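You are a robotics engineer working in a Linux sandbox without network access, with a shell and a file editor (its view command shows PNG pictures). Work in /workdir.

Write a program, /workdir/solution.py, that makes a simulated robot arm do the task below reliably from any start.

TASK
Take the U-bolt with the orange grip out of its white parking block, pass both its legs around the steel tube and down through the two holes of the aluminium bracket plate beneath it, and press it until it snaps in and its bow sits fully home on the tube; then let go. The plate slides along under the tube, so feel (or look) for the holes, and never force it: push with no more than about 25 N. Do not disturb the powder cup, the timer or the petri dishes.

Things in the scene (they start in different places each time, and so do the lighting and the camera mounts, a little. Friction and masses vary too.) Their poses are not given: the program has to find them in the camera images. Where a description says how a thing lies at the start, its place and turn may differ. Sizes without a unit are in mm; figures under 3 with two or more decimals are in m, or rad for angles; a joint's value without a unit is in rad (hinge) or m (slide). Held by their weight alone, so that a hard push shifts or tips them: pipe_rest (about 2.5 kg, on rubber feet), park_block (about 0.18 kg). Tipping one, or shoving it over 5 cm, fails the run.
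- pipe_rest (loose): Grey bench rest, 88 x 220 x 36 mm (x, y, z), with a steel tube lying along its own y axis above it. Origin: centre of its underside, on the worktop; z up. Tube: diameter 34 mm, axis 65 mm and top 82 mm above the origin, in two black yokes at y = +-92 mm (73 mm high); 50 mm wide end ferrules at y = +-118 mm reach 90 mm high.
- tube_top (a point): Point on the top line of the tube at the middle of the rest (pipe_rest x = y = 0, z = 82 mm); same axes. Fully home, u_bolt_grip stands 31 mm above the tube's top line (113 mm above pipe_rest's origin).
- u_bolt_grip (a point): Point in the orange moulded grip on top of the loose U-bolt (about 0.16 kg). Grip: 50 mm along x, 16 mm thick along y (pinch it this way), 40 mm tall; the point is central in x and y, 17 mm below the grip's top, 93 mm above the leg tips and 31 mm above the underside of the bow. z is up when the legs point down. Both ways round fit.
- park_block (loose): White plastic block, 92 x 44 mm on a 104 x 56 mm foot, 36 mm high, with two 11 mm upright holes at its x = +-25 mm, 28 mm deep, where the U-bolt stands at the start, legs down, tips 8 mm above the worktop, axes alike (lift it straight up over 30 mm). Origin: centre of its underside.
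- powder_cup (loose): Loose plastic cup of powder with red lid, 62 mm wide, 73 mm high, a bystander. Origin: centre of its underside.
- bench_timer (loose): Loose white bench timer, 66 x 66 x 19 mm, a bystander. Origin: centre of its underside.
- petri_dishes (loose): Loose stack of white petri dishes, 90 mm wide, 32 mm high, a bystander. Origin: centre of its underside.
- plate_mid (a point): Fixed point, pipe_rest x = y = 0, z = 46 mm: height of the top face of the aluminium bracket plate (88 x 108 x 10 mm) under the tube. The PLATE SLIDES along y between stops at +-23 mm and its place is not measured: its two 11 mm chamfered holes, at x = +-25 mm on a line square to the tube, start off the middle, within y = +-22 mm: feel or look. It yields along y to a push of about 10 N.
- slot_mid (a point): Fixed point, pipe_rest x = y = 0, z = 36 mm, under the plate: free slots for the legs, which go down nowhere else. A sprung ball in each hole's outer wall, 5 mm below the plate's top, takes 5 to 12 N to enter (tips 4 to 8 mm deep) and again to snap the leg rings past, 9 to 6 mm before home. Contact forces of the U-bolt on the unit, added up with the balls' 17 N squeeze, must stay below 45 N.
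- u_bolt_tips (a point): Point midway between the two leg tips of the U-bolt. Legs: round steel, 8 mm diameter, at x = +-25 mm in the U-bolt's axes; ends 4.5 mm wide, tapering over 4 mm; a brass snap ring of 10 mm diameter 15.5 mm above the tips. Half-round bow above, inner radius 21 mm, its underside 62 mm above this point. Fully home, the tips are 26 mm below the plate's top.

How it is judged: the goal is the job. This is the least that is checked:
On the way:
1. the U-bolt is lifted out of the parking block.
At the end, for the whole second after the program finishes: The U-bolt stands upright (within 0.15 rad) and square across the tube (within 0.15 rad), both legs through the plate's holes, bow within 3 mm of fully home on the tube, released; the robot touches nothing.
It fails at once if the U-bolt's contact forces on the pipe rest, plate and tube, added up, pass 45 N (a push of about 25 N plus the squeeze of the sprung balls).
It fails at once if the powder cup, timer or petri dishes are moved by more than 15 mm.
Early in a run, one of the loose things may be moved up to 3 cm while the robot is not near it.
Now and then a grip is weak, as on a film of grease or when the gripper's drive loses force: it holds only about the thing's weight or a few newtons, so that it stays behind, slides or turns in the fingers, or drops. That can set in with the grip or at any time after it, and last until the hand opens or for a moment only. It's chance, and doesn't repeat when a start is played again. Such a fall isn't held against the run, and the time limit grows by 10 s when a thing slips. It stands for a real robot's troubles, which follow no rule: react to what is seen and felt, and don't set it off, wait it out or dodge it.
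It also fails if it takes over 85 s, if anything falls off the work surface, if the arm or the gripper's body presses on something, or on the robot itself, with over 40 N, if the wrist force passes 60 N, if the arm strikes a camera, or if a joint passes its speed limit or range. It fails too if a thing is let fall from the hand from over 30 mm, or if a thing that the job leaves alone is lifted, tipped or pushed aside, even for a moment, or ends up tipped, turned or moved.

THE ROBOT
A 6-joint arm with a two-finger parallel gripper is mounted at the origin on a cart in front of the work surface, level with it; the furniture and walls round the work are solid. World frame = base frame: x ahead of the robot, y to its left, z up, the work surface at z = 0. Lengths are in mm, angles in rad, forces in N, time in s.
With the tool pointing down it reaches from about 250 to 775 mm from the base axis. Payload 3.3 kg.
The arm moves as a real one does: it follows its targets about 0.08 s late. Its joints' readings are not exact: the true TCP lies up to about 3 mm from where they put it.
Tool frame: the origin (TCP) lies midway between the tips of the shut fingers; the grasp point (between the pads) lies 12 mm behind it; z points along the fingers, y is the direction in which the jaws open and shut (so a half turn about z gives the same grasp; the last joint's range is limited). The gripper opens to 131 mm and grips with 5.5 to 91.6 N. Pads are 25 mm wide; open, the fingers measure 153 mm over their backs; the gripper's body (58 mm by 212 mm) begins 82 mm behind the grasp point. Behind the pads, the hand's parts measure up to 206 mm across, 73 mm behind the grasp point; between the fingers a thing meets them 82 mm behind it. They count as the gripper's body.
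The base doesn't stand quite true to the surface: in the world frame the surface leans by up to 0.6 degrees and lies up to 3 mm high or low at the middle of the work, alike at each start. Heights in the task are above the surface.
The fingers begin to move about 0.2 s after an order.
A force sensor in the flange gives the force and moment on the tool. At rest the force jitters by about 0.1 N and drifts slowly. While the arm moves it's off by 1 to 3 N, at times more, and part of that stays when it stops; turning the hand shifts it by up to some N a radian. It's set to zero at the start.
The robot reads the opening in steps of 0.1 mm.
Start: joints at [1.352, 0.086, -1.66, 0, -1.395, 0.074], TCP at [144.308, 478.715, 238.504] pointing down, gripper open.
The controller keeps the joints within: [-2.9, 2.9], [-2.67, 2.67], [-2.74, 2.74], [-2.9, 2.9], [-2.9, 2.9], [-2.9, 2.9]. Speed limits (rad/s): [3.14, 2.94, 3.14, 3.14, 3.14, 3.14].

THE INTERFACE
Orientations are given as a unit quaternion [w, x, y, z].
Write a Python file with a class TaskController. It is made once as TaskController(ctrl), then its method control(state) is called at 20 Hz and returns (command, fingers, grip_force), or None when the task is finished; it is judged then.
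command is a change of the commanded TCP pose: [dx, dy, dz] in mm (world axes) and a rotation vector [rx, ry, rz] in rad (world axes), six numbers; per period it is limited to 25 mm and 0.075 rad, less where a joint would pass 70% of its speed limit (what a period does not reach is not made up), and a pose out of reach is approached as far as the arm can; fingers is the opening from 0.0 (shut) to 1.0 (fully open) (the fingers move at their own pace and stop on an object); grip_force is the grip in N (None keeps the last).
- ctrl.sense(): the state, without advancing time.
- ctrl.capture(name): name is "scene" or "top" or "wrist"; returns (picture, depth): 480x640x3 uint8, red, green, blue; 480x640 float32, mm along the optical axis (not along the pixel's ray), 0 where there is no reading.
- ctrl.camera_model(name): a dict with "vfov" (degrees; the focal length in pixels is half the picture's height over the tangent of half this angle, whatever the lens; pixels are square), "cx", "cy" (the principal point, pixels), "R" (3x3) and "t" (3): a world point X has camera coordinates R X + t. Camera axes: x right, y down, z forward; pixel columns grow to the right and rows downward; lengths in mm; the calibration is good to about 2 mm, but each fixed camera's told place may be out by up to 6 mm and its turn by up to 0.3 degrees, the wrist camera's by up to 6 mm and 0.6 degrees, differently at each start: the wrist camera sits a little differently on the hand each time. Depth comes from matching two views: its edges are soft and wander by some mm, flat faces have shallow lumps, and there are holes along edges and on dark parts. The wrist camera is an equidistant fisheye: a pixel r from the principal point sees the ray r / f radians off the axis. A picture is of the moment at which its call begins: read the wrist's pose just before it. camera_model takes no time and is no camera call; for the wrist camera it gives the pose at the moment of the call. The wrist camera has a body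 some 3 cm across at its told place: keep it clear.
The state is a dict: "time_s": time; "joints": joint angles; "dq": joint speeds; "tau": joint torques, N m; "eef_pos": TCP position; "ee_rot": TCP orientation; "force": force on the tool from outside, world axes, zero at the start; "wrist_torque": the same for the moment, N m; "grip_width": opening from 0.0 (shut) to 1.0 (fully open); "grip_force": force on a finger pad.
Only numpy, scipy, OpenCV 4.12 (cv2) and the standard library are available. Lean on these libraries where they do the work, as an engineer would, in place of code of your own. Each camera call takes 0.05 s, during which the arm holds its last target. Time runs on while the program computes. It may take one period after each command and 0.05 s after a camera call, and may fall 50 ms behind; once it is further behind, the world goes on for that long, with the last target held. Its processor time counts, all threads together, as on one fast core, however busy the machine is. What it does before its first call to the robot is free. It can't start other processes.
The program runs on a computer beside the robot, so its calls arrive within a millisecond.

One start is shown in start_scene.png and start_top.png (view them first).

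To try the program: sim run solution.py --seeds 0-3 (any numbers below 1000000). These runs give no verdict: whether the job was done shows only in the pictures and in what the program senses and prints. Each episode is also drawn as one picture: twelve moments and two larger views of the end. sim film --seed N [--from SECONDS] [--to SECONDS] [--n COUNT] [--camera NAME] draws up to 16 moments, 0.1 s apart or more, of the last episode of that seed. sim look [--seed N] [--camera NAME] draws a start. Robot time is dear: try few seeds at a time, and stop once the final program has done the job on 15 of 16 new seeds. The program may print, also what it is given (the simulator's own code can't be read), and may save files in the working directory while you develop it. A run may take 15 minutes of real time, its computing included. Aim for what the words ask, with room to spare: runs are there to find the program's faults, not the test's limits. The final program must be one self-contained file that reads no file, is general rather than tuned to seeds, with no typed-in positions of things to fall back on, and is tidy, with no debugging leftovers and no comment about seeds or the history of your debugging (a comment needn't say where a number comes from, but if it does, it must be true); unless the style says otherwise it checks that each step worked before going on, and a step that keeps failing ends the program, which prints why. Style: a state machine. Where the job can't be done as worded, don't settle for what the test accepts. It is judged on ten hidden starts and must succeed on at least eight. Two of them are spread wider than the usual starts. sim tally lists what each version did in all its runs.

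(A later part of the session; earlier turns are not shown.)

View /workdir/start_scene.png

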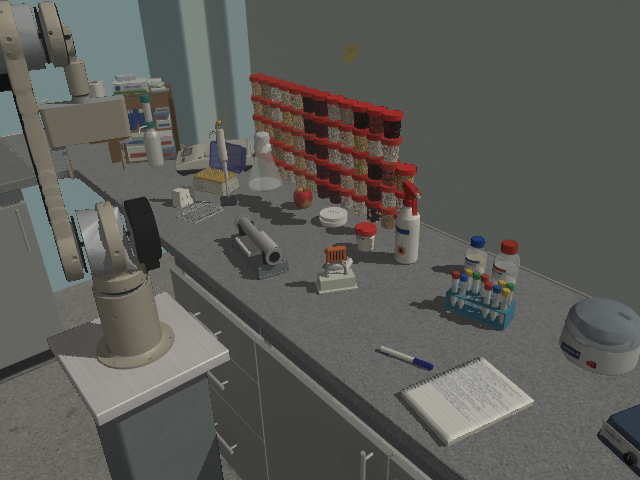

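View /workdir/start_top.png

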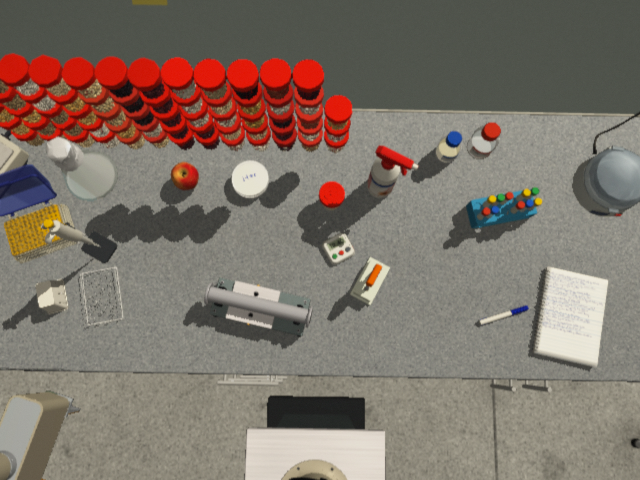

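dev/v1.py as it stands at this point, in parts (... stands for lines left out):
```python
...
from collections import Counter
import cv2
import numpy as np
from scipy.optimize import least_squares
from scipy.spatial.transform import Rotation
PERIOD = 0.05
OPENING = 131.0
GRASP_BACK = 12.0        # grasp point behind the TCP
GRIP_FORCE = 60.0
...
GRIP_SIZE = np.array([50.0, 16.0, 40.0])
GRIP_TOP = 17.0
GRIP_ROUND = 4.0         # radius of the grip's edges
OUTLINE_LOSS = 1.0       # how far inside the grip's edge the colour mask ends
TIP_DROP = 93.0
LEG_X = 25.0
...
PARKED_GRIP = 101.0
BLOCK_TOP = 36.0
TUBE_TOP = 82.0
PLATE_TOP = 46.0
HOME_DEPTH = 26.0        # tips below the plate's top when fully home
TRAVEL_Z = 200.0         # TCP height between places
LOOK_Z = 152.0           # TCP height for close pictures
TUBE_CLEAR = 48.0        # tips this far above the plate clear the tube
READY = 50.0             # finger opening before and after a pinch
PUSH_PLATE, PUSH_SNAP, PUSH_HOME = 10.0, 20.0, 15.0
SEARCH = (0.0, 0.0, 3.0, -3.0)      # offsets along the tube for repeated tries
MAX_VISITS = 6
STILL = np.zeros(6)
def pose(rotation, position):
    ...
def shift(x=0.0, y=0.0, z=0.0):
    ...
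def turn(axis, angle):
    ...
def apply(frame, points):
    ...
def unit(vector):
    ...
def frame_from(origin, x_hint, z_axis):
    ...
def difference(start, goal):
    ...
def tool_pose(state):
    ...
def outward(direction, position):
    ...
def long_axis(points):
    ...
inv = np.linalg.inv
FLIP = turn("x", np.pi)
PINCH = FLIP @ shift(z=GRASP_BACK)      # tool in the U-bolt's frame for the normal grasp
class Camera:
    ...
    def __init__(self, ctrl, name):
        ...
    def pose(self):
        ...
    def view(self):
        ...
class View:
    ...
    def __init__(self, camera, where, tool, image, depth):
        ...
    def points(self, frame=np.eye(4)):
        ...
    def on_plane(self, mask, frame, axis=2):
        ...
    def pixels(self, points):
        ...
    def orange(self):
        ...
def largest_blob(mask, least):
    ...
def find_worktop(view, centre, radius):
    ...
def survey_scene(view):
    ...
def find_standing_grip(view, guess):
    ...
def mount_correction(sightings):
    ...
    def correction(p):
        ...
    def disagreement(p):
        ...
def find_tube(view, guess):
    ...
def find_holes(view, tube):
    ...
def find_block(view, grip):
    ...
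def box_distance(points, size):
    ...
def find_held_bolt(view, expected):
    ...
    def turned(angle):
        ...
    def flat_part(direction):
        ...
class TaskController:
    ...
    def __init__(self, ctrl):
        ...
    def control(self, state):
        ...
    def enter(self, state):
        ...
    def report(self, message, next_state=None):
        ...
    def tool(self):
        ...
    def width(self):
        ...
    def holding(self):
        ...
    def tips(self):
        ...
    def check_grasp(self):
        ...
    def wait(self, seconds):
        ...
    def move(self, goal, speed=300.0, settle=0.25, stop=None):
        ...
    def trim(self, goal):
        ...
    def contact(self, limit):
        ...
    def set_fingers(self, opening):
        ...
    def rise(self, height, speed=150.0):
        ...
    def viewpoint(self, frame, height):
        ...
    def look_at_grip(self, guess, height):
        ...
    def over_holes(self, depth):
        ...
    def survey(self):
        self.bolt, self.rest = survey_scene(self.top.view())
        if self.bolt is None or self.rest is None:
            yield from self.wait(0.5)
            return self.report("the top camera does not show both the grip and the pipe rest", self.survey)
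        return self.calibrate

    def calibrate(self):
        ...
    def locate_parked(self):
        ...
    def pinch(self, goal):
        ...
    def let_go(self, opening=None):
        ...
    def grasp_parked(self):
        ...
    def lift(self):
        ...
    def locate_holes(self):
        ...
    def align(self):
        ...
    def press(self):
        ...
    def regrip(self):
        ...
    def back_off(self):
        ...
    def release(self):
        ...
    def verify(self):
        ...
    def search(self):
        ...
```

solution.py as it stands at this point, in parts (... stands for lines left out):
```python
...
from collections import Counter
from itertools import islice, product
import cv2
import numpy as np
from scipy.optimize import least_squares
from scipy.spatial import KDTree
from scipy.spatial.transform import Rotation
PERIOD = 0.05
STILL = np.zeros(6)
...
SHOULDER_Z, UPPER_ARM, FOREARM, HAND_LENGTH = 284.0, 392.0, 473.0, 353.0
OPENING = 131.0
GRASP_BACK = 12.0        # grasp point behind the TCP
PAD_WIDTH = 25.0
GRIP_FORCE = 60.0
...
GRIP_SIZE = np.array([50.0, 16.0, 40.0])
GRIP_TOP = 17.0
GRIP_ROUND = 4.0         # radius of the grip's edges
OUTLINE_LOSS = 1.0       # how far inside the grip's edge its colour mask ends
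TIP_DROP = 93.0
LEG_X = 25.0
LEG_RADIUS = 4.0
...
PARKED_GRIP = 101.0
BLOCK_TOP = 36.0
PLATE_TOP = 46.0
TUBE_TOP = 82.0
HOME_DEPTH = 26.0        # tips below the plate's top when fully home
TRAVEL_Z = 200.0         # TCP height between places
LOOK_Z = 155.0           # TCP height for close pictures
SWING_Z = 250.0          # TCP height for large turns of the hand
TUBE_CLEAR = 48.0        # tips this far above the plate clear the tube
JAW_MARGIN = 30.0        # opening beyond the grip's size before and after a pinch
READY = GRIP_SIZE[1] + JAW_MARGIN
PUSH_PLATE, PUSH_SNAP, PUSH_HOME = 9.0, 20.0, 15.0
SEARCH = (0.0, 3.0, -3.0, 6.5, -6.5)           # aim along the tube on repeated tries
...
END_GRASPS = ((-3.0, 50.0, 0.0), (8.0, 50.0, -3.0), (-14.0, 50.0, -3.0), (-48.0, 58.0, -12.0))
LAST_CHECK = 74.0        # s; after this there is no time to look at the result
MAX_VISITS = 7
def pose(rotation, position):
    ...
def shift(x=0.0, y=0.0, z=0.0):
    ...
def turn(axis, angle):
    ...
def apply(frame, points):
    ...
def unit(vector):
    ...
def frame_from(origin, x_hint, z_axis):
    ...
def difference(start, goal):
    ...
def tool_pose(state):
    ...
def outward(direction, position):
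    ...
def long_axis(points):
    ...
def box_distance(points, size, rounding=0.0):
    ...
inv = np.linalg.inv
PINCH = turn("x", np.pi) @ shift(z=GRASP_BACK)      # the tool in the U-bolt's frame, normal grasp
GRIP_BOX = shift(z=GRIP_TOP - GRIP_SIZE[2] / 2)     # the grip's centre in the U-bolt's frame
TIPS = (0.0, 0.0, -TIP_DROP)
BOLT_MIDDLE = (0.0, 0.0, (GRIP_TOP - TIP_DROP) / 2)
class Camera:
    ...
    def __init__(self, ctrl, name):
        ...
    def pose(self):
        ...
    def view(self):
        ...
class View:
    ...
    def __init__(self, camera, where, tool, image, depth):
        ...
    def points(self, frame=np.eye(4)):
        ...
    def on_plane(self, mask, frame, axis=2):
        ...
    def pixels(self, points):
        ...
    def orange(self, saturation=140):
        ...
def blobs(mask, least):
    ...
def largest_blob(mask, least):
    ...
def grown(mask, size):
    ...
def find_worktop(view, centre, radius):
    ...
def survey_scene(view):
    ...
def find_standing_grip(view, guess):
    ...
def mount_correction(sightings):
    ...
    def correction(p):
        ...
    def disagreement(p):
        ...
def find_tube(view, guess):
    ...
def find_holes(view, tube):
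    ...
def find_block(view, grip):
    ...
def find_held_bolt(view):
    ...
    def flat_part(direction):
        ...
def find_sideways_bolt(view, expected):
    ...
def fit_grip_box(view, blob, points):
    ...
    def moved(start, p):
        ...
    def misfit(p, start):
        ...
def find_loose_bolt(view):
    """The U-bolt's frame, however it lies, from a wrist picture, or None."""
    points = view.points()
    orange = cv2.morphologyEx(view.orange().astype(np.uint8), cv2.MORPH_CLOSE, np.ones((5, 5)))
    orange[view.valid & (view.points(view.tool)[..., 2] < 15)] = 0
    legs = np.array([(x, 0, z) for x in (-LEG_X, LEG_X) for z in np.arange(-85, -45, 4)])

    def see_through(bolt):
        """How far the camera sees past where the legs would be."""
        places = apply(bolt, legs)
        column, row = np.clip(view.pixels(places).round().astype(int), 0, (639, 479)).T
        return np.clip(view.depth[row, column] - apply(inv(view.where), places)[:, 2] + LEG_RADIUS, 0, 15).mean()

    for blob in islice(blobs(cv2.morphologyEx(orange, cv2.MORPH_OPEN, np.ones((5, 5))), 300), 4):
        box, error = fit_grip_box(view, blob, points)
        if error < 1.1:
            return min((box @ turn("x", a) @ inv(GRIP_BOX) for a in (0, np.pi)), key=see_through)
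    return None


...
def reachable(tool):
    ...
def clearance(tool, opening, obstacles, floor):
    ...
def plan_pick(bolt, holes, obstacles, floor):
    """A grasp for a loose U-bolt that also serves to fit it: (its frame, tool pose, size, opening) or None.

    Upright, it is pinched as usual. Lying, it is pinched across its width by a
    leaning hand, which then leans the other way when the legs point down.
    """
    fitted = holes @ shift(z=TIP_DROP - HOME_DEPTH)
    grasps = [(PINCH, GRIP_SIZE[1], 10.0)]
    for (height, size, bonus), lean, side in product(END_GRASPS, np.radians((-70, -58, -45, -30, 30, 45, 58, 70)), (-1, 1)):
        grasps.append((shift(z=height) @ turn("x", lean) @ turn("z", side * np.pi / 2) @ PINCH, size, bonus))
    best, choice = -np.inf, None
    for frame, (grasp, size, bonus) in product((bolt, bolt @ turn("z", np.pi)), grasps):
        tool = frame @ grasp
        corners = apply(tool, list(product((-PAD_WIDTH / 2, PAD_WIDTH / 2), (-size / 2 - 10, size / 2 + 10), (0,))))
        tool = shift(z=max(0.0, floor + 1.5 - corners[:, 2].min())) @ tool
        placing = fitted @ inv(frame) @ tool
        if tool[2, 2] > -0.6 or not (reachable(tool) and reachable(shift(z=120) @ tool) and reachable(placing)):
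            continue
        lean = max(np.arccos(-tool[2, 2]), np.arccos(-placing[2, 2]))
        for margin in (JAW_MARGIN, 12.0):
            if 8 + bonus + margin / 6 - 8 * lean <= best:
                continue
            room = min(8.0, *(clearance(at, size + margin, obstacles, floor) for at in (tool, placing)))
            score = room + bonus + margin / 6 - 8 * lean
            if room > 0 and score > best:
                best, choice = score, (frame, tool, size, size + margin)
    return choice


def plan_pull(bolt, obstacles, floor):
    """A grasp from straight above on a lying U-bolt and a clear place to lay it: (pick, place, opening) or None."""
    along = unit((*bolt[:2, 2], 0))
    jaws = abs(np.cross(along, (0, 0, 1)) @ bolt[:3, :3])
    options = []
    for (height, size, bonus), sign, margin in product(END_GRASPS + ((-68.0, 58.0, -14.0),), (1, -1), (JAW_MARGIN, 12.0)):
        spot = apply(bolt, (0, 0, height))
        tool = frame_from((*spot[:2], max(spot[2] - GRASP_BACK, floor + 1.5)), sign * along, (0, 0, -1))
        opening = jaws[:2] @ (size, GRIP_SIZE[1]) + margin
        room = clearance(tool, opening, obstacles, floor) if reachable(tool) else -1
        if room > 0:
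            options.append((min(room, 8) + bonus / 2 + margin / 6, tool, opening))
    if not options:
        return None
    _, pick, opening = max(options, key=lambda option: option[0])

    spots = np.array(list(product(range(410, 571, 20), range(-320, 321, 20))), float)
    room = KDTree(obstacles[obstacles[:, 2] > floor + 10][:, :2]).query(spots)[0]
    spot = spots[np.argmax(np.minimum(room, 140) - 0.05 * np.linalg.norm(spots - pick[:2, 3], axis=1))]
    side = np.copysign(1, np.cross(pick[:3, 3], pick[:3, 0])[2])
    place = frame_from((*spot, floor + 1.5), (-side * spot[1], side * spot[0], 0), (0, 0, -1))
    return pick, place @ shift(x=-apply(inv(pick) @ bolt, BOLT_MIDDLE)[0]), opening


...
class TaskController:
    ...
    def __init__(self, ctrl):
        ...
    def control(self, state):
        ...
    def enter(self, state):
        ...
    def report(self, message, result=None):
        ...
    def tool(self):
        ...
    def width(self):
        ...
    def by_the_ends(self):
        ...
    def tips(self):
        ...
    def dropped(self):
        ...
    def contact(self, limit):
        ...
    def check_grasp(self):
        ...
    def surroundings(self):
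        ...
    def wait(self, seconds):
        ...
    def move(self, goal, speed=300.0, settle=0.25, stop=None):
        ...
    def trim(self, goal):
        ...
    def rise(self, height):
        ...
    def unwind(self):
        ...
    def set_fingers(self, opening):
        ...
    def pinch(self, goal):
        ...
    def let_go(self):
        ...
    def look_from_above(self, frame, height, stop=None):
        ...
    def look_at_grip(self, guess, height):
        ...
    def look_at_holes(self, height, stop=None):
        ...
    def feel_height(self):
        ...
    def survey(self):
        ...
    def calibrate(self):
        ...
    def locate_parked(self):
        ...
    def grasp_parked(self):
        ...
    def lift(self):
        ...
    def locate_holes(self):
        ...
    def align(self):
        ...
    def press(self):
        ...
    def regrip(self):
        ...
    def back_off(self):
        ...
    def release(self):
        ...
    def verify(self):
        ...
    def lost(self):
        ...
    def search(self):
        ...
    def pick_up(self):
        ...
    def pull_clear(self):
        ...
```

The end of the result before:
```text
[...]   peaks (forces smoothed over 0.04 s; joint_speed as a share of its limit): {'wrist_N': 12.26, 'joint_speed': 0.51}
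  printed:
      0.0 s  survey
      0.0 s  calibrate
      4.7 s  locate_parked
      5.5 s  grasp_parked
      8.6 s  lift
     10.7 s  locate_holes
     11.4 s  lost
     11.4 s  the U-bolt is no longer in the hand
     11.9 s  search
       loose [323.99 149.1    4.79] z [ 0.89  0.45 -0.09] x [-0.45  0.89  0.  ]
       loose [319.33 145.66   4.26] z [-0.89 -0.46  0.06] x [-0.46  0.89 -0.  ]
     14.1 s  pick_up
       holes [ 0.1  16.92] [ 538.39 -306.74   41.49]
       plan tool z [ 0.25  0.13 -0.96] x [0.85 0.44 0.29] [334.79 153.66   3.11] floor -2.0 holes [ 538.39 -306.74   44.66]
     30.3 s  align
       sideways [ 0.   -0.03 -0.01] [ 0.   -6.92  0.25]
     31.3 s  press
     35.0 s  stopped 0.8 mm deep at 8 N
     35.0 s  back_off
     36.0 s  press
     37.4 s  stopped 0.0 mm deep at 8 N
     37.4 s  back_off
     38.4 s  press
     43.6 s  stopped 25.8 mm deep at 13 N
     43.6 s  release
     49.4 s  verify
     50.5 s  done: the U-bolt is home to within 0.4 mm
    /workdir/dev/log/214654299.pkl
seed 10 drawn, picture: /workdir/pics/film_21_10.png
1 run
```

```bash
cd /workdir; python3 - <<'E'
s=open('solution.py').read()
a=s.index("    def see_through");b=s.index("    for blob in islice")
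s=s[:a]+'''    def legs_missing(bolt):
        """Seeing past the place of the legs tells against a pose more than having it hidden does."""
        places = apply(bolt, legs)
        column, row = np.clip(view.pixels(places).round().astype(int), 0, (639, 479)).T
        beyond = np.clip(view.depth[row, column] - apply(inv(view.where), places)[:, 2] + LEG_RADIUS, -15, 15)
        return np.maximum(beyond, -0.4 * beyond).mean()

'''+s[b:].replace("key=see_through","key=legs_missing")
open('solution.py','w').write(s)
E
awk 'length>120{print FILENAME": "FNR}' solution.py; sed -n '1,70p' solution.py; sed -n '/^class TaskController/,$p' solution.py
```

```text
solution.py: 473
solution.py: 499
solution.py: 616
"""Take a U-bolt from its parking block, fit it over a tube and snap it into the plate beneath.

States, in the normal order:
    survey -> calibrate -> locate_parked -> grasp_parked -> lift -> locate_holes -> align
    -> press -> release -> verify
When something goes wrong:
    lift          slipped: stand it back in the block       -> locate_parked
    press         slipped with the legs in the holes        -> regrip -> press
    press         missed the holes or jammed                -> back_off -> locate_holes or align
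    any           dropped, or not home after letting go     -> search -> pick_up -> align or press
    pick_up       no room for the grasp                     -> pull_clear -> search
A state that is entered too often ends the program with a message.

Frames are 4x4 matrices; lengths are in mm, angles in rad, forces in N.
"""
from collections import Counter
from itertools import islice, product

import cv2
import numpy as np
from scipy.optimize import least_squares
from scipy.spatial import KDTree
from scipy.spatial.transform import Rotation

PERIOD = 0.05
STILL = np.zeros(6)

# Robot. The link lengths are fitted to its joint and TCP readings.
SHOULDER_Z, UPPER_ARM, FOREARM, HAND_LENGTH = 284.0, 392.0, 473.0, 353.0
OPENING = 131.0
GRASP_BACK = 12.0        # grasp point behind the TCP
PAD_WIDTH = 25.0
GRIP_FORCE = 60.0

# U-bolt, measured from its grip point, z up.
GRIP_SIZE = np.array([50.0, 16.0, 40.0])
GRIP_TOP = 17.0
GRIP_ROUND = 4.0         # radius of the grip's edges
OUTLINE_LOSS = 1.0       # how far inside the grip's edge its colour mask ends
TIP_DROP = 93.0
LEG_X = 25.0
LEG_RADIUS = 4.0

# Heights above the worktop.
PARKED_GRIP = 101.0
BLOCK_TOP = 36.0
PLATE_TOP = 46.0
TUBE_TOP = 82.0
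HOME_DEPTH = 26.0        # tips below the plate's top when fully home

TRAVEL_Z = 200.0         # TCP height between places
LOOK_Z = 155.0           # TCP height for close pictures
SWING_Z = 250.0          # TCP height for large turns of the hand
TUBE_CLEAR = 48.0        # tips this far above the plate clear the tube
JAW_MARGIN = 30.0        # opening beyond the grip's size before and after a pinch
READY = GRIP_SIZE[1] + JAW_MARGIN
PUSH_PLATE, PUSH_SNAP, PUSH_HOME = 9.0, 20.0, 15.0
SEARCH = (0.0, 3.0, -3.0, 6.5, -6.5)           # aim along the tube on repeated tries
# Places to pinch a lying U-bolt across its width: (height on it, width there, preference).
END_GRASPS = ((-3.0, 50.0, 0.0), (8.0, 50.0, -3.0), (-14.0, 50.0, -3.0), (-48.0, 58.0, -12.0))
LAST_CHECK = 74.0        # s; after this there is no time to look at the result
MAX_VISITS = 7


# ---------------------------------------------------------------- geometry

def pose(rotation, position):
    result = np.eye(4)
    result[:3, :3], result[:3, 3] = rotation, position
    return result
class TaskController:
    """Each state is a generator: it yields one command per period and returns the next state."""

    def __init__(self, ctrl):
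        self.top, self.wrist = Camera(ctrl, "top"), Camera(ctrl, "wrist")
        self.sensed = ctrl.sense()
        self.eye = apply(inv(self.tool), self.wrist.pose()[:3, 3])
        self.fingers = 1.0
        self.first_view = None          # top picture of the untouched scene
        self.parked = None              # the U-bolt's frame in the parking block
        self.bolt = None                # its frame when last seen out of the hand
        self.held = None                # its frame in the tool's
        self.held_size = GRIP_SIZE[1]   # its size between the pads
        self.opening = READY            # finger opening before and after the pinch
        self.sight_error = np.eye(4)    # what the camera gets wrong about that frame
        self.rest = None                # rough frame of the pipe rest
        self.holes = None               # frame midway between the plate's holes
        self.zero = np.zeros(3)         # force reading without contact
        self.near_view = None           # wrist picture of the loose U-bolt
        self.height_felt = False
        self.misses = 0
        self.visits = Counter()
        self.state = self.steps = None
        self.enter(self.survey)

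    def control(self, state):
        self.sensed = state
        while self.state is not None:
            try:
                return next(self.steps), self.fingers, GRIP_FORCE
            except StopIteration as finished:
                self.enter(finished.value)
        return None

    def enter(self, state):
        self.state = state
        if state is None:
            return
        self.visits[state.__name__] += 1
        if self.visits[state.__name__] > MAX_VISITS:
            self.state = self.report(f"giving up: step '{state.__name__}' keeps failing")
        else:
            self.report(state.__name__)
            self.steps = state()

    def report(self, message, result=None):
        print(f"{self.sensed['time_s']:5.1f} s  {message}")
        return result

    # ---- sensing

    @property
    def tool(self):
        return tool_pose(self.sensed)

    @property
    def width(self):
        return self.sensed["grip_width"] * OPENING

    @property
    def by_the_ends(self):
        return abs(self.held[1, 0]) > 0.7

    @property
    def tips(self):
        """The leg tips relative to the middle of the holes."""
        return apply(inv(self.holes) @ self.tool @ self.held, TIPS)

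    def dropped(self):
        return abs(self.width - self.held_size) > 4

    def contact(self, limit):
        """A test for a change of force above `limit` from now on."""
        zero = self.sensed["force"].copy()
        return lambda: np.linalg.norm(self.sensed["force"] - zero) > limit

    def check_grasp(self):
        """How far the U-bolt has slipped, in its own axes (zero if not at all); None if it is lost."""
        if self.dropped():
            return None
        if self.by_the_ends:
            return np.zeros(3)
        seen = find_held_bolt(self.wrist.view())
        if seen is None:
            return None
        seen = self.sight_error @ seen
        change = inv(self.held) @ seen
        slip = apply(change, TIPS) - TIPS
        if abs(change[2, 3]) < 1.5 and abs(change[0, 2]) < 0.035:
            return np.zeros(3)
        self.held = seen
        return self.report(f"the U-bolt has slipped by {np.linalg.norm(slip):.0f} mm", slip)

    def surroundings(self):
        """Points on everything but the loose U-bolt, and the height of the worktop beside it."""
        near = self.near_view.points()[::4, ::4][self.near_view.valid[::4, ::4]]
        near = near[(apply(inv(self.near_view.tool), near)[:, 2] > 15) & (np.hypot(*(near - self.bolt[:3, 3])[:, :2].T) < 160)]
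        far = self.first_view.points()[::2, ::2][self.first_view.valid[::2, ::2]]
        gone = (np.hypot(*(far - self.parked[:3, 3])[:, :2].T) < 55) & (far[:, 2] > BLOCK_TOP)
        far = far[~gone & (far[:, 0] > 300) & (far[:, 2] > 25) & (np.hypot(*(far - self.bolt[:3, 3])[:, :2].T) > 140)]
        near = near[box_distance(apply(inv(self.bolt @ shift(*BOLT_MIDDLE)), near), (58, 16, 110)) > 7]
        return np.vstack([near, far]), find_worktop(self.near_view, self.bolt[:3, 3], 220)[2, 3]

    # ---- motions

    def wait(self, seconds):
        for _ in range(round(seconds / PERIOD)):
            yield STILL

    def move(self, goal, speed=300.0, settle=0.25, stop=None):
        """A smooth straight move. Returns False if `stop` ended it early."""
        way = difference(self.tool, goal)
        count = int(max(np.linalg.norm(way[:3]) / speed, np.linalg.norm(way[3:]) / 0.9) / PERIOD) + 6
        for share in np.diff(1 - np.cos(np.linspace(0, np.pi, count + 1))) / 2:
            if stop is not None and stop():
                return False
            yield way * share
        yield from self.wait(settle)
        return True

    def trim(self, goal):
        """Take out what joint friction leaves of the last move."""
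        for _ in range(12):
            error = difference(self.tool, goal)
            if np.linalg.norm(error[:3]) < 0.4:
                break
            yield 0.2 * error

    def rise(self, height):
        if self.tool[2, 3] < height - 2:
            yield from self.move(shift(z=height - self.tool[2, 3]) @ self.tool, 150, settle=0.1)

    def unwind(self):
        """Point the hand down, camera outward, high over the near edge of the worktop."""
        yield from self.rise(SWING_Z)
        radial = unit((*self.tool[:2, 3], 0))
        yield from self.move(frame_from(470 * radial + (0, 0, SWING_Z), radial, (0, 0, -1)), settle=0.1)

    def set_fingers(self, opening):
        self.fingers = opening / OPENING
        yield from self.wait(0.3)
        for _ in range(30):
            before = self.width
            yield STILL
            if abs(self.width - before) < 0.2:
                break

    def pinch(self, goal):
        """Move the open hand to `goal` and shut it on the grip. Returns whether it holds it."""
        self.held = inv(goal) @ self.bolt
        if not (yield from self.move(goal, 60, stop=self.contact(9))):
            yield from self.move(shift(z=4) @ self.tool, settle=0.1)
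            if np.linalg.norm(difference(self.tool, goal)[:3]) > 7:
                return False
        else:
            yield from self.trim(goal)
        self.zero = self.sensed["force"].copy()
        yield from self.set_fingers(0)
        self.held[:3:2, 3] = (inv(self.tool) @ self.bolt)[:3:2, 3]
        return not self.dropped()

    def let_go(self):
        """Open the hand, draw it back along the fingers and leave it pointing down."""
        yield from self.set_fingers(self.opening)
        if self.tool[2, 3] < LOOK_Z:
            yield from self.move(self.tool @ shift(z=-45), 150, settle=0.0)
        if self.by_the_ends or self.tool[2, 2] > -0.95 or self.tool[0, 0] < 0.5:
            yield from self.unwind()
        yield from self.rise(LOOK_Z)

    def look_from_above(self, frame, height, stop=None):
        """A wrist picture from straight above the frame's origin; None if `stop` ended the move."""
        goal = frame_from((*frame[:2, 3], height), frame[:3, 0], (0, 0, -1)) @ shift(*-self.eye[:2])
        arrived = yield from self.move(goal, settle=0.35, stop=stop)
        return self.wrist.view() if arrived else None

    def look_at_grip(self, guess, height):
        """A picture from straight above the standing grip, and its frame or None."""
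        for _ in range(3):
            view = yield from self.look_from_above(guess, height)
            grip = find_standing_grip(view, guess)
            if grip is None or np.linalg.norm((grip - guess)[:2, 3]) < 14:
                break
            guess = grip
        return view, grip

    def look_at_holes(self, height, stop=None):
        """Update `holes` from a picture taken straight above the tube. Returns whether that worked."""
        for _ in range(3):
            view = yield from self.look_from_above(self.rest, height, stop)
            tube = None if view is None else find_tube(view, self.rest)
            if tube is None:
                return False
            self.rest = tube
            holes = find_holes(view, tube) if abs(apply(inv(tube), view.where[:3, 3])[0]) < 12 else None
            if holes is not None:
                self.holes = self.rest = holes
                return True
        return False

    def feel_height(self):
        """Touch the tube to learn how far too high the wrist camera sees things, and correct it."""
        away = -np.copysign(55, apply(inv(self.holes), self.bolt[:3, 3])[1])
        near = np.linalg.norm((self.bolt - self.holes)[:2, 3]) < 150
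        spot = self.holes @ shift(y=away if near else 0, z=TUBE_TOP - PLATE_TOP) @ turn("x", np.pi)
        self.fingers = 0.0
        yield from self.move(spot @ shift(z=-80), settle=0.0)
        yield from self.move(spot @ shift(z=-9), 120, stop=self.contact(10))
        touched, excess = self.contact(3), 0.0
        for _ in range(50):
            if touched():
                excess = (inv(spot) @ self.tool)[2, 3]
                break
            yield np.r_[0.4 * spot[:3, 2], 0, 0, 0]
        excess = excess if abs(excess) < 8 else 0.0
        in_tool = inv(self.tool) @ self.wrist.pose()
        self.wrist.correction = self.wrist.correction @ inv(in_tool) @ shift(z=excess) @ in_tool
        self.sight_error = shift(z=excess) @ self.sight_error @ shift(z=-excess)
        for frame in (self.holes, self.bolt, self.parked, self.near_view.where):
            frame[2, 3] -= excess
        self.height_felt = True
        yield from self.rise(TRAVEL_Z)

    # ---- states

    def survey(self):
        """Find the grip and the pipe rest roughly."""
        self.first_view = self.top.view()
        self.bolt, self.rest = survey_scene(self.first_view)
        if self.bolt is None or self.rest is None:
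            yield from self.unwind() if self.visits["calibrate"] else self.wait(0.5)
            return self.report("the top camera does not show both the grip and the pipe rest", self.survey)
        return self.calibrate

    def calibrate(self):
        """Correct the wrist camera's place and tilt by seeing the grip from two turns of the hand."""
        self.fingers = READY / OPENING
        side = np.copysign(1.4, np.cross(self.bolt[:3, 0], self.bolt[:3, 3])[2])
        sightings = []
        for angle in (side, 0.0):
            view, grip = yield from self.look_at_grip(self.bolt @ turn("z", angle), TRAVEL_Z)
            if grip is None:
                yield from self.unwind()
                return self.report("the grip is not where the top camera saw it", self.survey)
            self.bolt[:3, 3] = grip[:3, 3]
            sightings.append((view, grip))
        correction = mount_correction(sightings)
        if np.linalg.norm(correction[:3, 3]) > 10:
            return self.report("the two pictures of the grip disagree", self.calibrate)
        self.wrist.correction = self.wrist.correction @ correction
        self.parked = grip
        return self.locate_parked

    def locate_parked(self):
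        """The U-bolt leans in its holes, so aim over the block's middle and let the fingers right it."""
        view, grip = yield from self.look_at_grip(self.parked, LOOK_Z)
        centred = None if grip is None else find_block(view, grip)
        if centred is None:
            self.bolt = self.parked
            return self.report("the U-bolt does not stand in its block", self.search)
        self.bolt = self.parked = centred
        return self.grasp_parked

    def grasp_parked(self):
        self.held_size, self.opening = GRIP_SIZE[1], READY
        self.fingers = READY / OPENING
        yield from self.move(shift(z=45) @ self.bolt @ PINCH, settle=0.2)
        if (yield from self.pinch(self.bolt @ PINCH)):
            sightings = [find_held_bolt(self.wrist.view()) for _ in range(3)]
            if all(seen is not None for seen in sightings):
                mean = np.mean(sightings, axis=0)
                if abs(mean[2, 3] - self.held[2, 3]) < 5 and abs(mean[0, 2]) < 0.08:
                    self.sight_error = self.held @ inv(frame_from(mean[:3, 3], mean[:3, 0], mean[:3, 2]))
                    return self.lift
        yield from self.let_go()
        return self.report("the grasp missed", self.locate_parked)

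    def lift(self):
        """Lift in two stages; if the U-bolt slips, stand it back in its holes and grasp anew."""
        start = self.tool
        for height in (18, TRAVEL_Z - start[2, 3]):
            yield from self.move(shift(z=height) @ start, 100, settle=0.1)
            slip = self.check_grasp()
            if slip is None:
                yield from self.let_go()
                return self.report("the U-bolt did not come with the hand", self.locate_parked)
            if slip.any():
                stood = yield from self.move(self.bolt @ shift(z=1.5) @ inv(self.held), 40, stop=self.contact(6))
                if stood or (self.tool @ self.held)[2, 3] < self.bolt[2, 3] + 15:
                    yield from self.let_go()
                    return self.locate_parked
                break
        return self.locate_holes

    def locate_holes(self):
        height = TRAVEL_Z + max(0, self.held[2, 3] + GRASP_BACK)
        yield from self.rise(height)
        if (yield from self.look_at_holes(height, self.dropped)):
            return self.align
        if self.dropped():
            return self.lost
        yield from self.unwind()
        rest = survey_scene(self.top.view())[1]
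        self.rest = self.rest if rest is None else rest
        return self.report("no clear view of the holes", self.locate_holes)

    def align(self):
        """Bring the legs over the holes, just above the tube."""
        if self.by_the_ends:
            self.held = find_sideways_bolt(self.wrist.view(), self.held)
        for _ in range(2):
            goal = self.holes @ shift(y=SEARCH[self.misses], z=TIP_DROP + TUBE_CLEAR) @ inv(self.held)
            yield from self.move(goal, 150, stop=self.dropped)
            slip = self.check_grasp()
            if slip is None:
                return self.lost
            if not slip.any():
                break
        self.zero = self.sensed["force"].copy()
        return self.press

    def press(self):
        """Go down under force control, yielding sideways, until the U-bolt goes no further."""
        axes, depths = self.holes[:3, :3], []
        for tick in range(400):
            slip = self.check_grasp() if tick % 8 == 7 or self.dropped() else np.zeros(3)
            if slip is None:
                return self.lost
            tips, force = self.tips, (self.sensed["force"] - self.zero) @ axes
            depth = -tips[2]
            if slip.any() and depth > 2:
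                return self.regrip
            if slip[2] > 1 or abs(slip[0]) > 3:
                return self.back_off
            depths.append(depth)
            push = PUSH_PLATE if depth < 2 else PUSH_SNAP if depth < HOME_DEPTH - 4 else PUSH_HOME
            if len(depths) > 10 and depth - depths[-10] < 0.25 and force[2] > push - 3:
                break
            sideways = 0.03 * (force[:2] - np.clip(force[:2], -2, 2))
            if depth < 0 and np.linalg.norm(force[:2]) < 2:
                sideways += 0.07 * ((0, SEARCH[self.misses]) - tips[:2])
            down = 0.025 * np.clip(push - force[2], -20, 14)
            if depth < 0 and force[2] < 3:
                down = np.interp(depth, (-12, -4), (1.0, 0.35))
            yield np.r_[axes @ np.r_[np.clip(sideways, -0.3, 0.3), -down], 0, 0, 0]
        self.report(f"stopped {depth:.1f} mm deep at {force[2]:.0f} N")
        if depth > HOME_DEPTH - 3.5 or (self.by_the_ends and depth > 12):
            return self.release
        self.misses = (self.misses + 1) % len(SEARCH)
        return self.back_off

    def regrip(self):
        """With the legs in the holes, open just wide enough to keep the U-bolt caged, and grasp anew."""
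        self.bolt = self.holes @ shift(z=self.tips[2] + TIP_DROP)
        yield from self.set_fingers(self.width + 12)
        if (yield from self.pinch(self.bolt @ PINCH)) and self.check_grasp() is not None:
            return self.press
        return self.lost

    def back_off(self):
        """After a miss, try a little further along the tube, or rise and look again."""
        if self.by_the_ends and self.tips[2] < 8:
            yield from self.move(shift(z=6 - self.tips[2]) @ self.tool, 40, 0.0)
            yield from self.move(self.holes @ shift(y=SEARCH[self.misses], z=TIP_DROP + 6) @ inv(self.held))
            return self.press
        if not (yield from self.move(shift(z=TUBE_CLEAR - self.tips[2]) @ self.tool, 40, 0.1, self.dropped)):
            return self.lost
        return self.align if self.by_the_ends else self.locate_holes

    def release(self):
        for _ in range(15):
            if (self.sensed["force"] - self.zero) @ self.holes[:3, 2] < 7:
                break
            yield np.r_[0.25 * self.holes[:3, 2], 0, 0, 0]
        if self.sensed["time_s"] > LAST_CHECK:
            yield from self.set_fingers(self.opening)
            yield from self.move(self.tool @ shift(z=-45), 150)
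            return self.report("pressed home and released; no time is left to check it by eye")
        yield from self.let_go()
        return self.verify

    def verify(self):
        _, grip = yield from self.look_at_grip(self.holes, LOOK_Z + 10)
        self.bolt = self.holes
        if grip is None:
            return self.report("no standing grip over the tube", self.search)
        placed = inv(self.holes) @ grip
        proud = placed[2, 3] - (TIP_DROP - HOME_DEPTH)
        if abs(proud) < 2 and abs(placed[0, 3]) < 5 and abs(placed[1, 3]) < 9 and abs(placed[1, 0]) < 0.1:
            return self.report(f"done: the U-bolt is home to within {abs(proud):.1f} mm")
        return self.report(f"the U-bolt stands askew or proud ({proud:.1f} mm)", self.search)

    def lost(self):
        self.report("the U-bolt is no longer in the hand")
        self.bolt = self.tool @ self.held
        yield from self.let_go()
        return self.search

    def search(self):
        """Find the loose U-bolt: where it was lost, else where the top camera sees new orange."""
        self.fingers = 1.0
        yield from self.rise(TRAVEL_Z)
        place = self.bolt[:3, 3]
        for _ in range(3):
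            view = yield from self.look_from_above(frame_from(place, (*place[:2], 0), (0, 0, 1)), TRAVEL_Z)
            bolt = find_loose_bolt(view)
            if bolt is None or np.linalg.norm((bolt[:3, 3] - place)[:2]) < 50:
                break
            place = bolt[:3, 3]
        if bolt is None:
            yield from self.move(self.first_view.tool)
            now = self.top.view()
            fresh = now.orange() & now.valid & ~grown(self.first_view.orange(), 5)
            points = now.points()
            blob = largest_blob(fresh & (abs(points[..., 2] - 60) < 80), 25)
            self.bolt = self.parked if blob is None else shift(*np.median(points[blob], axis=0))
            return self.report("the U-bolt is not in sight", self.search)
        self.bolt, self.near_view = bolt, view
        if bolt[2, 2] > 0.98 and np.linalg.norm((bolt - self.parked)[:3, 3]) < 15:
            return self.locate_parked
        return self.pick_up

    def pick_up(self):
        """Grasp the loose U-bolt and bring it upright over the holes, or press it on if it stands in them."""
        seated = self.holes is not None and self.bolt[2, 2] > 0.96
        if seated:
            tips = apply(inv(self.holes) @ self.bolt, TIPS)
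            seated = np.linalg.norm(tips[:2]) < 10 and tips[2] < -2
        if seated:
            self.bolt = self.holes @ shift(z=TIP_DROP + tips[2])
            goal, self.held_size, self.opening = self.bolt @ PINCH, GRIP_SIZE[1], READY
        else:
            if not self.height_felt:
                if not (yield from self.look_at_holes(TRAVEL_Z)) and self.holes is None:
                    self.holes = self.rest
                yield from self.feel_height()
            plan = plan_pick(self.bolt, self.holes, *self.surroundings())
            if plan is None:
                return self.report("the U-bolt lies awkwardly", self.pull_clear)
            self.bolt, goal, self.held_size, self.opening = plan
            yield from self.move(shift(z=TRAVEL_Z - goal[2, 3]) @ goal, settle=0.0)
        self.fingers = self.opening / OPENING
        yield from self.move(shift(z=45) @ goal, 200, settle=0.3)
        if not (yield from self.pinch(goal)) or self.check_grasp() is None:
            return self.lost
        if seated:
            return self.press
        if self.bolt[2, 2] > 0.4:
            yield from self.move(shift(*20 * self.bolt[:3, 2]) @ self.tool, 40, 0.0, self.contact(20))
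        yield from self.unwind()
        if self.dropped():
            return self.lost
        if not self.by_the_ends:
            return self.locate_holes
        yield from self.move(self.holes @ shift(z=SWING_Z - PLATE_TOP) @ inv(self.held), stop=self.dropped)
        return self.align

    def pull_clear(self):
        """Lay the U-bolt down where there is room for a leaning hand."""
        plan = plan_pull(self.bolt, *self.surroundings())
        if plan is None:
            return self.report("giving up: the U-bolt lies where the hand cannot grasp it")
        pick, place, self.opening = plan
        self.fingers = self.opening / OPENING
        yield from self.move(shift(z=LOOK_Z - pick[2, 3]) @ pick, settle=0.0)
        yield from self.move(shift(z=45) @ pick, 200)
        yield from self.move(pick, 50, stop=self.contact(7))
        yield from self.set_fingers(0)
        if self.width > LEG_RADIUS:
            yield from self.rise(LOOK_Z - 15)
            yield from self.move(shift(z=LOOK_Z - 15) @ place, settle=0.0)
            yield from self.move(shift(z=55) @ place, 150, settle=0.1)
            yield from self.move(place, 30, settle=0.1, stop=self.contact(5))
            self.bolt = place @ inv(pick) @ self.bolt
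        yield from self.set_fingers(self.opening)
        return self.search
```

```bash
cd /workdir; python3 - <<'E'
s=open('solution.py').read()
def rep(a,b):
    global s
    assert s.count(a)==1,a
    s=s.replace(a,b)
rep("""        if seen is None:
            return None
        seen = self.sight_error""","""        if seen is None:
            return self.report("the grip is felt but not seen between the fingers", np.zeros(3))
        seen = self.sight_error""")
rep("for angle in (side, 0.0):","for angle in (0.0, side, 0.0):")
rep("""        correction = mount_correction(sightings)
        if np.linalg.norm(correction[:3, 3]) > 10:
            return self.report("the two pictures of the grip disagree", self.calibrate)
""","""        correction = mount_correction(sightings[1:])
        if np.linalg.norm((grip - sightings[0][1])[:2, 3]) > 3 or np.linalg.norm(correction[:3, 3]) > 12:
            return self.report("the pictures of the grip disagree: it may have been moved", self.calibrate)
""")
rep("""            yield from self.unwind() if self.visits["calibrate"] else self.wait(0.5)
""","""            yield from self.wait(0.5)
""")
rep("""                yield from self.unwind()
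                return self.report("the grip is not""","""                yield from self.move(self.first_view.tool)
                return self.report("the grip is not""")
a=s.index("        near = self.near_view.points()");b=s.index("    # ---- motions")
s=s[:a]+'''        def distance(points, frame):
            return np.linalg.norm(points[:, :2] - frame[:2, 3], axis=1)

        near = self.near_view.points()[::4, ::4][self.near_view.valid[::4, ::4]]
        hand = apply(inv(self.near_view.tool), near)[:, 2] < 15
        bolt = box_distance(apply(inv(self.bolt @ shift(*BOLT_MIDDLE)), near), BOLT_SIZE) < 7
        near = near[~hand & ~bolt & (distance(near, self.bolt) < 160)]
        far = self.first_view.points()[::2, ::2][self.first_view.valid[::2, ::2]]
        gone = (distance(far, self.parked) < 55) & (far[:, 2] > BLOCK_TOP)
        far = far[~gone & (far[:, 0] > 300) & (far[:, 2] > 25) & (distance(far, self.bolt) > 140)]
        return np.vstack([near, far]), find_worktop(self.near_view, self.bolt[:3, 3], 220)[2, 3]

'''+s[b:]
rep("GRIP_TOP = 17.0\n","BOLT_SIZE = (58.0, 16.0, 110.0)\nGRIP_TOP = 17.0\n")
rep("""    for (height, size, bonus), lean, side in product(END_GRASPS, np.radians((-70, -58, -45, -30, 30, 45, 58, 70)), (-1, 1)):
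""","""    leans = np.radians((-70, -58, -45, -30, 30, 45, 58, 70))
    for (height, size, bonus), lean, side in product(END_GRASPS, leans, (-1, 1)):
""")
rep("for margin in (JAW_MARGIN, 12.0):","for margin in (JAW_MARGIN, TIGHT_MARGIN):")
rep("product(END_GRASPS + ((-68.0, 58.0, -14.0),), (1, -1), (JAW_MARGIN, 12.0))","product(END_GRASPS + (LEG_GRASP,), (1, -1), (JAW_MARGIN, TIGHT_MARGIN))") 
rep("    for (height, size, bonus), sign, margin in product(END_GRASPS + (LEG_GRASP,), (1, -1), (JAW_MARGIN, TIGHT_MARGIN)):","    places = END_GRASPS + (LEG_GRASP,)\n    for (height, size, bonus), sign, margin in product(places, (1, -1), (JAW_MARGIN, TIGHT_MARGIN)):")
rep("READY = GRIP","TIGHT_MARGIN = 12.0      # the same where there is little room\nREADY = GRIP")
rep("LAST_CHECK = 74","LEG_GRASP = (-68.0, 58.0, -14.0)     # too low for fitting, but good for moving it\nLAST_CHECK = 74")
rep("""            if 8 + bonus + margin / 6 - 8 * lean <= best:
                continue
            room = min(8.0, *(clearance(at, size + margin, obstacles, floor) for at in (tool, placing)))
            score = room + bonus + margin / 6 - 8 * lean
            if room > 0 and score > best:
                best, choice = score, (frame, tool, size, size + margin)
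""","""            merit = bonus + margin / 6 - 8 * lean
            if merit + AMPLE_ROOM <= best:
                continue
            room = min(AMPLE_ROOM, *(clearance(at, size + margin, obstacles, floor) for at in (tool, placing)))
            if room > 0 and merit + room > best:
                best, choice = merit + room, (frame, tool, size, size + margin)
""")
rep("min(room, 8)","min(room, AMPLE_ROOM)")
rep("READY = GRIP","AMPLE_ROOM = 8.0         # clearance beyond which a grasp is no better\nREADY = GRIP")
rep("    def by_the_ends(self):\n","    def by_the_ends(self):\n        \"\"\"Whether the U-bolt is pinched across its width.\"\"\"\n")
rep("    def locate_holes(self):\n","    def locate_holes(self):\n        \"\"\"Carry the U-bolt to the pipe rest and look for the holes.\"\"\"\n")
rep("    def release(self):\n","    def release(self):\n        \"\"\"Ease the push, then let go.\"\"\"\n")
rep("    def verify(self):\n","    def verify(self):\n        \"\"\"Check by eye that the grip stands at its home height, upright and square.\"\"\"\n")
rep("    def grasp_parked(self):\n","    def grasp_parked(self):\n        \"\"\"Pinch the grip and note how it looks in the hand, as the reference for slips.\"\"\"\n")
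rep("pressed home and released; no time","pressed in and released; no time")
rep("-> back_off -> locate_holes or align","-> back_off -> locate_holes, align or press")
rep("-> search -> pick_up -> align or press","-> (lost ->) search -> pick_up -> align or press")
open('solution.py','w').write(s)
E
awk 'length>120{print FILENAME": "FNR}' solution.py; sim run solution.py --seeds 100-103
```

```text
seed 100: ran (28.77 s, 0.28 s of it while the program computed)
  peaks (forces smoothed over 0.04 s; joint_speed as a share of its limit): {'wrist_N': 15.56, 'joint_speed': 0.42}
  printed:
      0.1 s  survey
      0.1 s  calibrate
      7.0 s  locate_parked
      7.9 s  grasp_parked
     11.0 s  lift
     13.0 s  locate_holes
     14.7 s  align
     16.0 s  press
     24.2 s  stopped 26.0 mm deep at 16 N
     24.2 s  release
     26.6 s  verify
     27.4 s  done: the U-bolt is home to within 0.6 mm
seed 101: ran (30.48 s, 0.28 s of it while the program computed)
  peaks (forces smoothed over 0.04 s; joint_speed as a share of its limit): {'wrist_N': 11.79, 'joint_speed': 0.42}
  printed:
      0.1 s  survey
      0.1 s  calibrate
      7.9 s  locate_parked
      8.8 s  grasp_parked
     11.9 s  lift
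     13.9 s  locate_holes
     16.6 s  align
     17.7 s  press
     25.9 s  stopped 26.1 mm deep at 13 N
     25.9 s  release
     28.3 s  verify
     29.1 s  done: the U-bolt is home to within 0.2 mm
seed 102: ran (37.68 s, 0.28 s of it while the program computed)
  peaks (forces smoothed over 0.04 s; joint_speed as a share of its limit): {'wrist_N': 18.83, 'joint_speed': 0.42}
  printed:
      0.1 s  survey
      0.1 s  calibrate
      6.8 s  locate_parked
      7.6 s  grasp_parked
     10.7 s  lift
     11.4 s  the U-bolt has slipped by 2 mm
     14.1 s  locate_parked
     14.9 s  grasp_parked
     17.9 s  lift
     20.0 s  locate_holes
     23.7 s  align
     24.8 s  press
     33.1 s  stopped 26.4 mm deep at 19 N
     33.1 s  release
     35.5 s  verify
     36.3 s  done: the U-bolt is home to within 0.3 mm
seed 103: ran (34.51 s, 0.26 s of it while the program computed)
  peaks (forces smoothed over 0.04 s; joint_speed as a share of its limit): {'wrist_N': 15.86, 'joint_speed': 0.43}
  printed:
      0.1 s  survey
      0.1 s  calibrate
      9.0 s  locate_parked
      9.9 s  grasp_parked
     13.0 s  lift
     15.1 s  locate_holes
     18.1 s  align
     19.2 s  press
     24.5 s  the U-bolt has slipped by 2 mm
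     24.5 s  regrip
     26.6 s  press
     30.0 s  stopped 27.0 mm deep at 15 N
     30.0 s  release
     32.3 s  verify
     33.2 s  done: the U-bolt is home to within 0.1 mm
seed 100 drawn, picture: /workdir/pics/film_25_100.png
seed 101 drawn, picture: /workdir/pics/film_25_101.png
seed 102 drawn, picture: /workdir/pics/film_25_102.png
seed 103 drawn, picture: /workdir/pics/film_25_103.png
4 run
```

```bash
cd /workdir; sed -i 's/= 9.0, 20.0, 15.0/= 9.0, 19.0, 11.5/' solution.py; sim run solution.py --seeds 200-207 > dev/r1.txt; grep -vE ' s  (survey|calibrate|locate_parked|grasp_parked|lift|locate_holes|align|press|release|verify)$|printed|drawn' dev/r1.txt | sed 's/peaks (.*limit)//'
```

```text
seed 200: ran (29.36 s, 0.26 s of it while the program computed)
  : {'wrist_N': 11.62, 'joint_speed': 0.41}
     24.7 s  stopped 27.1 mm deep at 13 N
     28.0 s  done: the U-bolt is home to within 0.5 mm
seed 201: ran (29.21 s, 0.26 s of it while the program computed)
  : {'wrist_N': 9.49, 'joint_speed': 0.43}
     24.6 s  stopped 27.5 mm deep at 11 N
     27.9 s  done: the U-bolt is home to within 0.6 mm
seed 202: ran (30.91 s, 0.26 s of it while the program computed)
  : {'wrist_N': 8.94, 'joint_speed': 0.41}
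     26.3 s  stopped 26.0 mm deep at 10 N
     29.6 s  done: the U-bolt is home to within 0.6 mm
seed 203: ran (30.06 s, 0.26 s of it while the program computed)
  : {'wrist_N': 9.24, 'joint_speed': 0.41}
     25.5 s  stopped 26.7 mm deep at 10 N
     28.7 s  done: the U-bolt is home to within 0.1 mm
seed 204: ran (29.47 s, 0.22 s of it while the program computed)
  : {'wrist_N': 8.41, 'joint_speed': 0.43}
     24.9 s  stopped 26.9 mm deep at 10 N
     28.1 s  done: the U-bolt is home to within 0.3 mm
seed 205: ran (29.49 s, 0.24 s of it while the program computed)
  : {'wrist_N': 12.25, 'joint_speed': 0.44}
     24.9 s  stopped 27.0 mm deep at 13 N
     28.1 s  done: the U-bolt is home to within 0.4 mm
seed 206: ran (30.63 s, 0.23 s of it while the program computed)
  : {'wrist_N': 9.87, 'joint_speed': 0.4}
     26.0 s  stopped 26.5 mm deep at 12 N
     29.3 s  done: the U-bolt is home to within 0.0 mm
seed 207: ran (34.62 s, 0.27 s of it while the program computed)
  : {'wrist_N': 15.23, 'joint_speed': 0.43}
     22.8 s  the U-bolt has slipped by 3 mm
     22.8 s  regrip
     24.4 s  the U-bolt has slipped by 2 mm
     25.3 s  the U-bolt has slipped by 3 mm
     25.3 s  regrip
     27.1 s  the U-bolt has slipped by 3 mm
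     30.1 s  stopped 25.3 mm deep at 15 N
     33.3 s  done: the U-bolt is home to within 0.9 mm
8 run
```

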